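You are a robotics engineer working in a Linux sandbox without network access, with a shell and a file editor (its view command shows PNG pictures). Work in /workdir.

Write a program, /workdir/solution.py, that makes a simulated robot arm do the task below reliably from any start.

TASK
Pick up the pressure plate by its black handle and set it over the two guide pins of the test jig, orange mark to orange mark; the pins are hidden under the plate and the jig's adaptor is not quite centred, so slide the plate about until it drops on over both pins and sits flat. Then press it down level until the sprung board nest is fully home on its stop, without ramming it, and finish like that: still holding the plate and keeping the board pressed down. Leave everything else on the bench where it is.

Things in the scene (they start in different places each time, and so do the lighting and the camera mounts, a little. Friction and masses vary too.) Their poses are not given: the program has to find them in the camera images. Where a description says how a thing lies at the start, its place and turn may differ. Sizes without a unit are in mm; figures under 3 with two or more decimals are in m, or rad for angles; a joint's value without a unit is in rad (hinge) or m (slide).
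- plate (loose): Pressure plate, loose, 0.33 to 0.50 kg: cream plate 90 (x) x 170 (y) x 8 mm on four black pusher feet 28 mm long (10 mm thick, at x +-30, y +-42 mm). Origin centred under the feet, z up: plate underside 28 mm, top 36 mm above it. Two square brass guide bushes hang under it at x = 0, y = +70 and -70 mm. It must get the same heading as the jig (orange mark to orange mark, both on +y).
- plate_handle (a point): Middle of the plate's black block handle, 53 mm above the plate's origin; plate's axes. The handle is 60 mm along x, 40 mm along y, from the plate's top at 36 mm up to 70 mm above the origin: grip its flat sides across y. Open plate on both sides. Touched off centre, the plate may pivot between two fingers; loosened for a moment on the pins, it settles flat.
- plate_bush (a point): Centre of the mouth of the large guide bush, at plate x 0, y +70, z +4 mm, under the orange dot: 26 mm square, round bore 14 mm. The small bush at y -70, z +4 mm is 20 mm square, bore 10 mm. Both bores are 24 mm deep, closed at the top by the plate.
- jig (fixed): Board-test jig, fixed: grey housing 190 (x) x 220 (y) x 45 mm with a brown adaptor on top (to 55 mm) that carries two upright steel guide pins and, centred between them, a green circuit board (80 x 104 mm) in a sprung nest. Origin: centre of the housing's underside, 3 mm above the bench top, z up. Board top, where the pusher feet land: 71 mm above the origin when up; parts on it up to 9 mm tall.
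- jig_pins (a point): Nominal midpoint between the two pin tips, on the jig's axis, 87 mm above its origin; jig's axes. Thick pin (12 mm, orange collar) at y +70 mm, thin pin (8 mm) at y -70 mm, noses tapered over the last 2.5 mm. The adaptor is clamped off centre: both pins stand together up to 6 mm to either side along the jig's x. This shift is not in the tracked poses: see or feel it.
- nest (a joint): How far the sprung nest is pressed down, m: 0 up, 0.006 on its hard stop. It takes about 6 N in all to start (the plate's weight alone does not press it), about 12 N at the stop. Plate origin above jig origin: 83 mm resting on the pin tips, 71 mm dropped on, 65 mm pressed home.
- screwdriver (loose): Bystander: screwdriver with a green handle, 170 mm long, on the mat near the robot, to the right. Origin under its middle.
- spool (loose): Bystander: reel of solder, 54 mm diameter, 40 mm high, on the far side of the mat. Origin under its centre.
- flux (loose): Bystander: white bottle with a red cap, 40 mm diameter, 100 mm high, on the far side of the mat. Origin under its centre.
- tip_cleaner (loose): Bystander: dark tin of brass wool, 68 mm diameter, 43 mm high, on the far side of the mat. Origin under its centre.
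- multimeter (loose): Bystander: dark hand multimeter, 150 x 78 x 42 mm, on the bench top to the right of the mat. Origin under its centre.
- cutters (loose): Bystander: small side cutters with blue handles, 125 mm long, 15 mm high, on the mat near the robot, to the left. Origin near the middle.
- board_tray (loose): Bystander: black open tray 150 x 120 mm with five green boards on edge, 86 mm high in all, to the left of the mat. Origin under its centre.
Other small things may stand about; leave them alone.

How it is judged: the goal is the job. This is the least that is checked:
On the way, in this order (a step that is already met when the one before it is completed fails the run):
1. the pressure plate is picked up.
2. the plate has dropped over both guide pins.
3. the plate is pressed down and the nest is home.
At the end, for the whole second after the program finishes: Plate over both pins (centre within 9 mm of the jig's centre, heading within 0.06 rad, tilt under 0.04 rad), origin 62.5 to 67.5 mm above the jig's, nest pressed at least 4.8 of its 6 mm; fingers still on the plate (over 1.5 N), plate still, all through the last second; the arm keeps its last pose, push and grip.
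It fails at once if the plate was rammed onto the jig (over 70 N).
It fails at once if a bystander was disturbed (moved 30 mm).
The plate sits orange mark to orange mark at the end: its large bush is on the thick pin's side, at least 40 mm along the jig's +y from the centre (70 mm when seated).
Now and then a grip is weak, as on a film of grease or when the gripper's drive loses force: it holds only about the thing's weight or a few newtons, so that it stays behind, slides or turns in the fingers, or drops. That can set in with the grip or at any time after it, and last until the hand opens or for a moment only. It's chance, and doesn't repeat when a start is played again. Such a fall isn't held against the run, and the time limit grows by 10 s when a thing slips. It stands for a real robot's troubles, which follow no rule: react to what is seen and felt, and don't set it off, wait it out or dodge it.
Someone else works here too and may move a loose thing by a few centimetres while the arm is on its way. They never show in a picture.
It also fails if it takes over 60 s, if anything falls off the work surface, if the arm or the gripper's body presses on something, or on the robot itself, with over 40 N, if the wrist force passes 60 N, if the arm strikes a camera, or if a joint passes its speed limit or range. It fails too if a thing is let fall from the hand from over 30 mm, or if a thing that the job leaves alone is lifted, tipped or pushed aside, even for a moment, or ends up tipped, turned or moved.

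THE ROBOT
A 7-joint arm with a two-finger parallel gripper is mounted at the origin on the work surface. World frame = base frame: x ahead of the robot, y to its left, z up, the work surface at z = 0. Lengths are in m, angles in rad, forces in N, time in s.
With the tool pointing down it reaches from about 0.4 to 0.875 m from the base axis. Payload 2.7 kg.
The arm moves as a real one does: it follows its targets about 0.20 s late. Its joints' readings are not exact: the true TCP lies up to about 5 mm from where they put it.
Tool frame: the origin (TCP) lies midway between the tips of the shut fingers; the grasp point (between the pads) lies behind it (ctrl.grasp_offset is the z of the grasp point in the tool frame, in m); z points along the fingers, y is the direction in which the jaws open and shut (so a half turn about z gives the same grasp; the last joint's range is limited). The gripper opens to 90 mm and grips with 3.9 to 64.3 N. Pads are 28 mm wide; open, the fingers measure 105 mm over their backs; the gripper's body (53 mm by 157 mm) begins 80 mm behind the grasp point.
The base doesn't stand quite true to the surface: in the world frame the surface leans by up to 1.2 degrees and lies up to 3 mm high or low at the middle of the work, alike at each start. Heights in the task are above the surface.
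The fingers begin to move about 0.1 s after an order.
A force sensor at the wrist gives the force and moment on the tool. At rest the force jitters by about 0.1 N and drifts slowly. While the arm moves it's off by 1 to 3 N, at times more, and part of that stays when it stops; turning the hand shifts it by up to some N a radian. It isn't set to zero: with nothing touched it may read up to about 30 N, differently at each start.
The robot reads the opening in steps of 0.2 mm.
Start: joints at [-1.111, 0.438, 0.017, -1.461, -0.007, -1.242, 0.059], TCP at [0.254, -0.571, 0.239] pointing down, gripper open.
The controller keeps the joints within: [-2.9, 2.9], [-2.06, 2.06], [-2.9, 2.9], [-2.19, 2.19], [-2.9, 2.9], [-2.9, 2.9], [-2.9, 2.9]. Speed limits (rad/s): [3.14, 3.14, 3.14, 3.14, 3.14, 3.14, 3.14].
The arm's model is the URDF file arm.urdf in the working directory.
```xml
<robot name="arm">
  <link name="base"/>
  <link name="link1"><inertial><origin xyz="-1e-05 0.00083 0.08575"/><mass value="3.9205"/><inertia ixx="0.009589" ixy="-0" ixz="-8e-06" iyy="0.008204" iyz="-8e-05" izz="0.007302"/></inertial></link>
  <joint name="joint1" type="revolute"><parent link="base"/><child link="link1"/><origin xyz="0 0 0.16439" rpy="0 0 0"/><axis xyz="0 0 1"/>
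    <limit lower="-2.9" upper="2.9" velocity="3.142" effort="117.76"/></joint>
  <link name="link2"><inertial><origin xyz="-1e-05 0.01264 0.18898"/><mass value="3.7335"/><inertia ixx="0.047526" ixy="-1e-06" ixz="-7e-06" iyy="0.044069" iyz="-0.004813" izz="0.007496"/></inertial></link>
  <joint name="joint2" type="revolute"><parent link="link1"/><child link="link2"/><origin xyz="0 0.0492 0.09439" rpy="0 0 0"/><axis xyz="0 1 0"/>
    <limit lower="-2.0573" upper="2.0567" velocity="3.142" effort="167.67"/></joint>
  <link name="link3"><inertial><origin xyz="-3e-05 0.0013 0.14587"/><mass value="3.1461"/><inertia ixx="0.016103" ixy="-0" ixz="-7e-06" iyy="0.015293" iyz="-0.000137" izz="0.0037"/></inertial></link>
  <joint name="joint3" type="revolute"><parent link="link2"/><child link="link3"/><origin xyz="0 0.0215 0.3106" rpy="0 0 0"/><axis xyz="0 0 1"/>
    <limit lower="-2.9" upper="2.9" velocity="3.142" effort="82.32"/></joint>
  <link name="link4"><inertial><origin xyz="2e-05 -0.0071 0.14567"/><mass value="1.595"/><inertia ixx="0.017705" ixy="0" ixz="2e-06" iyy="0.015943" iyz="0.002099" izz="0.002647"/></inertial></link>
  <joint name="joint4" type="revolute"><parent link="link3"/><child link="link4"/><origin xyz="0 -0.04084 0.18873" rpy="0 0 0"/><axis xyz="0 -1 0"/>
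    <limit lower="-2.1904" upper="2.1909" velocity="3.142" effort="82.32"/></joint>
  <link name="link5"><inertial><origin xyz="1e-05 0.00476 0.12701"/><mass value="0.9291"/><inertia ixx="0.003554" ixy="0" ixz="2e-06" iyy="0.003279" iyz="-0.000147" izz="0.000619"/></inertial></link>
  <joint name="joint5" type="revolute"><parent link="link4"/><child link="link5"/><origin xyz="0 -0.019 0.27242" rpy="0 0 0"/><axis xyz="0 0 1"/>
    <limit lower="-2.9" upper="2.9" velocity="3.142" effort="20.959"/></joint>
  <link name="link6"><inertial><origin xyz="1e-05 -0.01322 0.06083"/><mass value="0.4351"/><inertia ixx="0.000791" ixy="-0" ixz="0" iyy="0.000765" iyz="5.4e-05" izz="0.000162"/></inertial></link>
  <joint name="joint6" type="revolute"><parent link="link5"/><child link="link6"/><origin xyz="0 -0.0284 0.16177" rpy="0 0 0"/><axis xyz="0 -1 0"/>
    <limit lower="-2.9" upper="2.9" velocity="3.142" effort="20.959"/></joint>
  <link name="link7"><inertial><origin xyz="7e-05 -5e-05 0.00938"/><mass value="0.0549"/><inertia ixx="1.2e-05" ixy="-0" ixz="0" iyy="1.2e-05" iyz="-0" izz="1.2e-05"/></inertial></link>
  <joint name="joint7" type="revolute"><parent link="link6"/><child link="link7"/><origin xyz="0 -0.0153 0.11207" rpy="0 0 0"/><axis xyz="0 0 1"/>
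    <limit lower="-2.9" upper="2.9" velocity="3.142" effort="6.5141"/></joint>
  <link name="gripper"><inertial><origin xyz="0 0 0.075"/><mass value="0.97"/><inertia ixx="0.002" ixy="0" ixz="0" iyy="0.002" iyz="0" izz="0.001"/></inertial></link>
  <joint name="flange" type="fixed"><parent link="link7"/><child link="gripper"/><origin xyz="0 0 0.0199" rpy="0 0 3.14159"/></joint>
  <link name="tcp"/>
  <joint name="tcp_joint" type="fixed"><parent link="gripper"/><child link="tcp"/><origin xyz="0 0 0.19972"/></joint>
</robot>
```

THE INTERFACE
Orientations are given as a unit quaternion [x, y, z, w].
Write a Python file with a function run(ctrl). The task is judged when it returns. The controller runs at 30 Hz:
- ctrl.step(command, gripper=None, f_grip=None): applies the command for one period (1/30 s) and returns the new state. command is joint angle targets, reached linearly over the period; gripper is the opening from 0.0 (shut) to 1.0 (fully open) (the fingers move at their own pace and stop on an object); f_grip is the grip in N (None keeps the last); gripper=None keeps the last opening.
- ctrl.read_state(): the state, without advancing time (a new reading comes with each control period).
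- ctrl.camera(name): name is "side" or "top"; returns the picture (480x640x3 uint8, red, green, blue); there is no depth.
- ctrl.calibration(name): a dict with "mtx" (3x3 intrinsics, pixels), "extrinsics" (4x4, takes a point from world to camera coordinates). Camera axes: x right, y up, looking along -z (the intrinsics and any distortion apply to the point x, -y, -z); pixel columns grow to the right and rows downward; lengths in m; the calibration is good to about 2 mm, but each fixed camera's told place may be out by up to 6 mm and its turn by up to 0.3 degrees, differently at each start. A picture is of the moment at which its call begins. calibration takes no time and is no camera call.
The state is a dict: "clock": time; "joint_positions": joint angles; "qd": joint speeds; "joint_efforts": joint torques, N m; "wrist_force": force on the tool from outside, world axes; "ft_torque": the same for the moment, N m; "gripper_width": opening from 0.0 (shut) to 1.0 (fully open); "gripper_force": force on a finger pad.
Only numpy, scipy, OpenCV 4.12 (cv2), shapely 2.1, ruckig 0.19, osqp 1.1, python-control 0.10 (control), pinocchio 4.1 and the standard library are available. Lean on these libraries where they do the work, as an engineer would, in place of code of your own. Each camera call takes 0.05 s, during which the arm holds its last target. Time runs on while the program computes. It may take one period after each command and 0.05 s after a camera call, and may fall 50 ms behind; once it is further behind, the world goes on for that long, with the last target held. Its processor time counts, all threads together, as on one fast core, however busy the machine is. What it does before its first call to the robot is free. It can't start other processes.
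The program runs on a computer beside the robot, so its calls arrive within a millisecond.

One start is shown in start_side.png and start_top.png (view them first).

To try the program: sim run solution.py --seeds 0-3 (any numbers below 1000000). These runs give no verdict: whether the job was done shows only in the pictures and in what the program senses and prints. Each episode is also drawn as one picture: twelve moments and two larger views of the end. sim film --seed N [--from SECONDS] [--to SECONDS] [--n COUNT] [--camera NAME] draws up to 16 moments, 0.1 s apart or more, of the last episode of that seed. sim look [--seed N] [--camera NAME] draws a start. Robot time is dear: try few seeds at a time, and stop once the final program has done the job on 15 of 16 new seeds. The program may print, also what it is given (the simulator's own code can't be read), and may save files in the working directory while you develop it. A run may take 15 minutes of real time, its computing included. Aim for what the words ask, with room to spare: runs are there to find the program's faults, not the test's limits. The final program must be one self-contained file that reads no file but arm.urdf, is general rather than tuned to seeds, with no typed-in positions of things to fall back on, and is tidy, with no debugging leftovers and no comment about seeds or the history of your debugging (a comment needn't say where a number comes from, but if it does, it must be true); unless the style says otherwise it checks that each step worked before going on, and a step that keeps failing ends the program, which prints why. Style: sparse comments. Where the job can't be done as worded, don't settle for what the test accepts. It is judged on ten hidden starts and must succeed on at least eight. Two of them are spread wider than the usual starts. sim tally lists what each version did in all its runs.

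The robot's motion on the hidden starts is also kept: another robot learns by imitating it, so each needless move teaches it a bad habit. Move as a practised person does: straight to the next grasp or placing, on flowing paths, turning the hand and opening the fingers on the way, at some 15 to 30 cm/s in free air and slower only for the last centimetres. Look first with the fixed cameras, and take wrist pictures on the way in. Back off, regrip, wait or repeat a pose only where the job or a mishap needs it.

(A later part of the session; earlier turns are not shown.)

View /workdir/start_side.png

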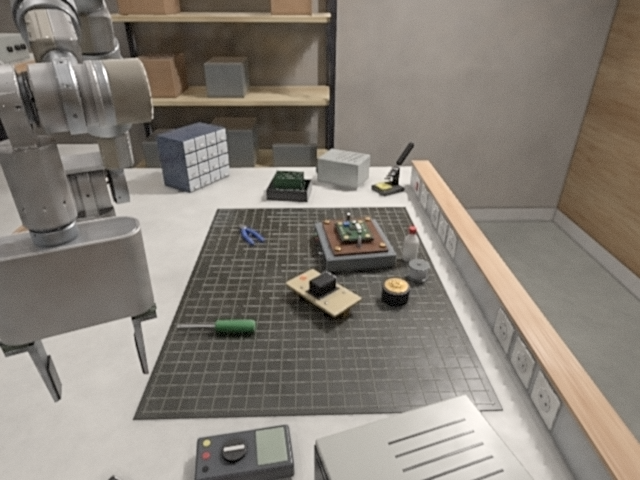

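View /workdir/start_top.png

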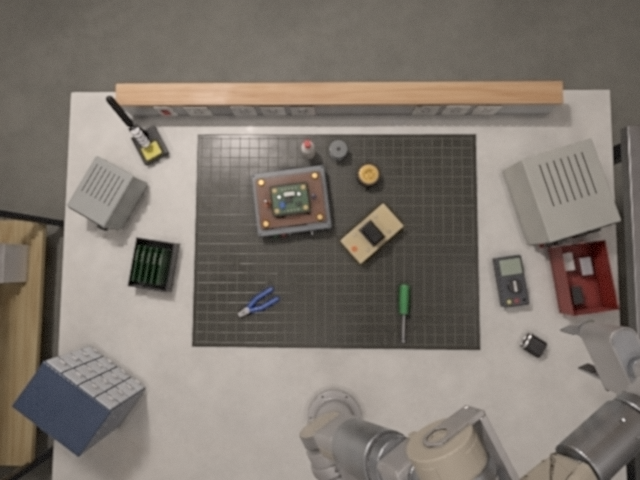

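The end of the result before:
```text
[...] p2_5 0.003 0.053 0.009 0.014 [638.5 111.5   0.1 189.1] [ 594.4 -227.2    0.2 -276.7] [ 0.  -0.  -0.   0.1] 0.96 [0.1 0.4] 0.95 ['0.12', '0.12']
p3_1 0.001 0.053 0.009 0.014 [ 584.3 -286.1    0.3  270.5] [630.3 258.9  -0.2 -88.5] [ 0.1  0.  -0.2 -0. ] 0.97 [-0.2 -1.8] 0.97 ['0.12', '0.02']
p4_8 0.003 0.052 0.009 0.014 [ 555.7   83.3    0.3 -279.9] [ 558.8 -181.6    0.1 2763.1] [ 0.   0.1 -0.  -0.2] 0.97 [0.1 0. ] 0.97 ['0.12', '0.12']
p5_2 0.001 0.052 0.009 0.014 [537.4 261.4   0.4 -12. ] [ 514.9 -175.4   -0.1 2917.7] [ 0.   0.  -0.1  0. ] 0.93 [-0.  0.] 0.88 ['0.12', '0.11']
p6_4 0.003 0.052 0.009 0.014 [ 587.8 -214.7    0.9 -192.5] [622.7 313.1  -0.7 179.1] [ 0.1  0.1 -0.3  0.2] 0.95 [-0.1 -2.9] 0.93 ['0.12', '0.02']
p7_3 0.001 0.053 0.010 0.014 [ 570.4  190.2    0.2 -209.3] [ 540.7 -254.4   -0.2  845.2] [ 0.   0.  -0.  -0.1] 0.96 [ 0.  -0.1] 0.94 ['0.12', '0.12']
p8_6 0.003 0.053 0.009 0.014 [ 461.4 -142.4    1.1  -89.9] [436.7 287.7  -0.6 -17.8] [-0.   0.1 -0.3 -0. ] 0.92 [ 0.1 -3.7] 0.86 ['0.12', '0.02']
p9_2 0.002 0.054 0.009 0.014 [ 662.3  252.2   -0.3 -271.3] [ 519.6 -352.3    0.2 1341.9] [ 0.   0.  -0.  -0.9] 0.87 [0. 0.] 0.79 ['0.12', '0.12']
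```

```bash
cd /workdir; sim run dev/run2.py --seeds 0-3
```

```text
seed 0: ran (12.5 s)
  peaks (forces smoothed over 0.04 s; joint_speed as a share of its limit): {'wrist_N': 24.35, 'joint_speed': 0.2}
  printed:
    key 5729
    Done: the plate is over both pins and the nest is held home with 28 N.
    1.82 track 0.94 [-0.   0.   0.1 -0.4 -0.9  1.5] [  418.5  -292.4   236.  -1225.7    -4.7     5.3]
    2.45 track 0.94 [ 0.   0.1 -0.   0.  -0.5  1.6] [  497.7  -148.3   223.2 -1264.5     3.2     3.1]
    3.15 track 0.94 [ 0.  -0.1  0.1 -1.1 -0.8  1.9] [  559.1   -46.8   111.1 -1289.2     9.8     2.7]
    7.30 grip 0.85 [  2.3   1.3 -45.9 -12.    0.2   0.4] [  2.4   1.3 -45.9 -12.8   0.2   0.5] [  4.4   1.3 112.  -16.5   1.7  -2. ]
    7.83 grip 0.88 [  2.6   1.4 -46.4 -13.4   3.4 -10.9] [  2.2   1.4 -46.5 -11.2   2.2  -1.3] [ 0.3 -0.2 97.  -0.3  1.8 -2. ]
    11.20 grip 0.93 [  2.6   1.6 -46.8  -1.6   1.3  -7.1] [  2.3   1.6 -46.8  -0.4   2.   -1.9] [ 0.   0.9 63.5 12.4  0.5 -1.8]
    11.20 end [-0.1  0.7 63.8  1.6  0.7 -1.1] [ 0.   0.9 63.5 12.4  0.5 -1.8] [-6.1 -2.4 27.8]
seed 1: ran (18.43 s)
  peaks (forces smoothed over 0.04 s; joint_speed as a share of its limit): {'wrist_N': 22.73, 'joint_speed': 0.19}
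  printed:
    key 1672
    6.4 s: the plate left the fingers
    Done: the plate is over both pins and the nest is held home with 26 N.
    3.02 track 0.97 [ 0.   0.  -0.  -0.5 -0.7 -0.8] [ 513.7    5.7  237.2 -416.2    6.4    0.1]
    3.65 track 0.97 [-0.  -0.7  0.2 -1.8 -0.6 -0.5] [ 579.8  154.9  224.  -222.4    5.6    1.5]
    4.32 track 0.98 [-0.   0.2 -0.1 -1.3 -0.2 -0.6] [628.2 258.5 113.2 -91.4   5.   -1.4]
    7.05 find 0.98 [628.2 261.9  -0.3 -93.9   0.1  -0.6] 0.05
    7.72 track 1.00 [-0.   0.  -0.1  0.7  0.  -0.6] [629.  262.1 109.4 -93.6   1.5  -3.2]
    12.93 grip 0.97 [  7.    8.1 -53.2   0.1   6.8 -34.7] [  7.1   8.3 -53.1   0.6   8.6 -36.3] [  8.4   8.1 103.8   2.    7.2 -37.6]
    13.50 grip 0.85 [  7.1   8.3 -53.1   1.7   7.6 -32.6] [  7.2   8.4 -53.1   2.1   8.3 -35.7] [ 0.4  3.7 91.   2.   5.1 -4.2]
    17.13 grip 0.97 [  6.8   8.1 -53.   -1.1   7.  -22.8] [  7.2   8.2 -53.   -2.3   8.1 -31.8] [ 0.  -0.8 64.2 -5.7 -2.   1.8]
    17.13 end [-0.1 -0.6 64.1 -0.8 -1.5 -1.7] [ 0.  -0.8 64.2 -5.7 -2.   1.8] [-4.3  5.1 25.6]
seed 2: ran (13.3 s)
  peaks (forces smoothed over 0.04 s; joint_speed as a share of its limit): {'wrist_N': 23.82, 'joint_speed': 0.38}; upsets: ['plate was moved 19 mm at 2.3 s']
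  printed:
    key 427
    Done: the plate is over both pins and the nest is held home with 28 N.
    1.42 track 0.89 [-0.1  0.  -0.1  0.7  1.6 -0.5] [  377.6  -388.4   236.2 -1674.7    -6.7     5.8]
    2.05 track 0.89 [-0.2  0.  -0.2 -0.1  1.3 -0.8] [  468.4  -249.9   225.8 -2067.3     7.7     5.4]
    2.75 track 0.76 [17.  -9.  -0.5 -5.4 -0.9  1.4] [  528.4  -155.5   111.  -2326.8     4.7     8.4]
    3.28 track 0.78 [-0.3  0.7 -0.3  1.   1.2  0.9] [  537.5  -158.4    86.8 -2329.1     1.4     1.3]
    7.93 grip 0.81 [ 10.6   5.9 -44.4  -4.4   2.2 -24.5] [  9.8   5.9 -44.6  -0.8   0.8  -3.6] [ 11.7   6.3 113.7  -4.7   3.4  -5.5]
    8.50 grip 0.90 [ 10.6   6.1 -44.3  -2.3   4.6 -18.5] [ 10.    6.1 -44.5   1.7   2.9  -5.3] [ 1.4  0.6 96.5  4.8 -0.3 -1.3]
    12.00 grip 0.86 [ 10.7   6.2 -46.   13.5   0.8 -30.8] [  9.6   6.2 -45.8  18.4   2.1  -7.4] [-0.5  0.5 63.3 16.8  0.2 -2.8]
    12.00 end [-0.1  0.4 64.6  0.3  0.9 -0.7] [-0.5  0.5 63.3 16.8  0.2 -2.8] [-6.2 -2.2 28.1]
seed 3: ran (12.2 s)
  peaks (forces smoothed over 0.04 s; joint_speed as a share of its limit): {'wrist_N': 26.66, 'joint_speed': 0.15}; upsets: ['plate was moved 25 mm at 1.7 s']
  printed:
    key 5217
    Done: the plate is over both pins and the nest is held home with 29 N.
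    1.28 track 0.96 [-0.  -0.  -0.   0.  -1.8 -0.8] [ 392.8 -434.3  235.8 -801.8   -6.3    7.3]
    1.92 track 0.96 [-12.7  21.5  -0.1  -0.   -1.5  -0.6] [ 505.  -315.   223.9 -503.    -2.3   -0.5]
    2.68 track 0.98 [ 0.1  0.4 -0.3 -1.  -0.4 -0.4] [ 588.1 -212.2  103.5 -287.4    1.1   -6.7]
    6.90 grip 0.84 [  0.4   4.8 -45.4  -2.9   8.7  -3.1] [  0.6   4.5 -45.9  -6.5   1.9  -0.8] [  1.    3.5 111.   -9.1   2.   -0.9]
    7.43 grip 0.97 [  1.5   4.5 -46.8  -4.1  -1.  -12. ] [  1.1   4.6 -46.7  -2.2   0.3  -3.9] [ 0.8  3.2 96.9  7.8 -1.6 -3.4]
    10.90 grip 0.91 [  1.9   4.6 -46.3  -2.4   2.4 -20.9] [  1.3   4.5 -46.4   0.1   0.8  -6.9] [ 0.5 -0.3 63.8  2.2 -0.  -5.3]
    10.90 end [ 0.3 -0.2 63.5  0.  -0.5 -2.2] [ 0.5 -0.3 63.8  2.2 -0.  -5.3] [-8.  -1.  28.7]
seed 0 drawn, picture: /workdir/pics/film_23_0.png
seed 1 drawn, picture: /workdir/pics/film_23_1.png
seed 2 drawn, picture: /workdir/pics/film_23_2.png
seed 3 drawn, picture: /workdir/pics/film_23_3.png
4 run
```

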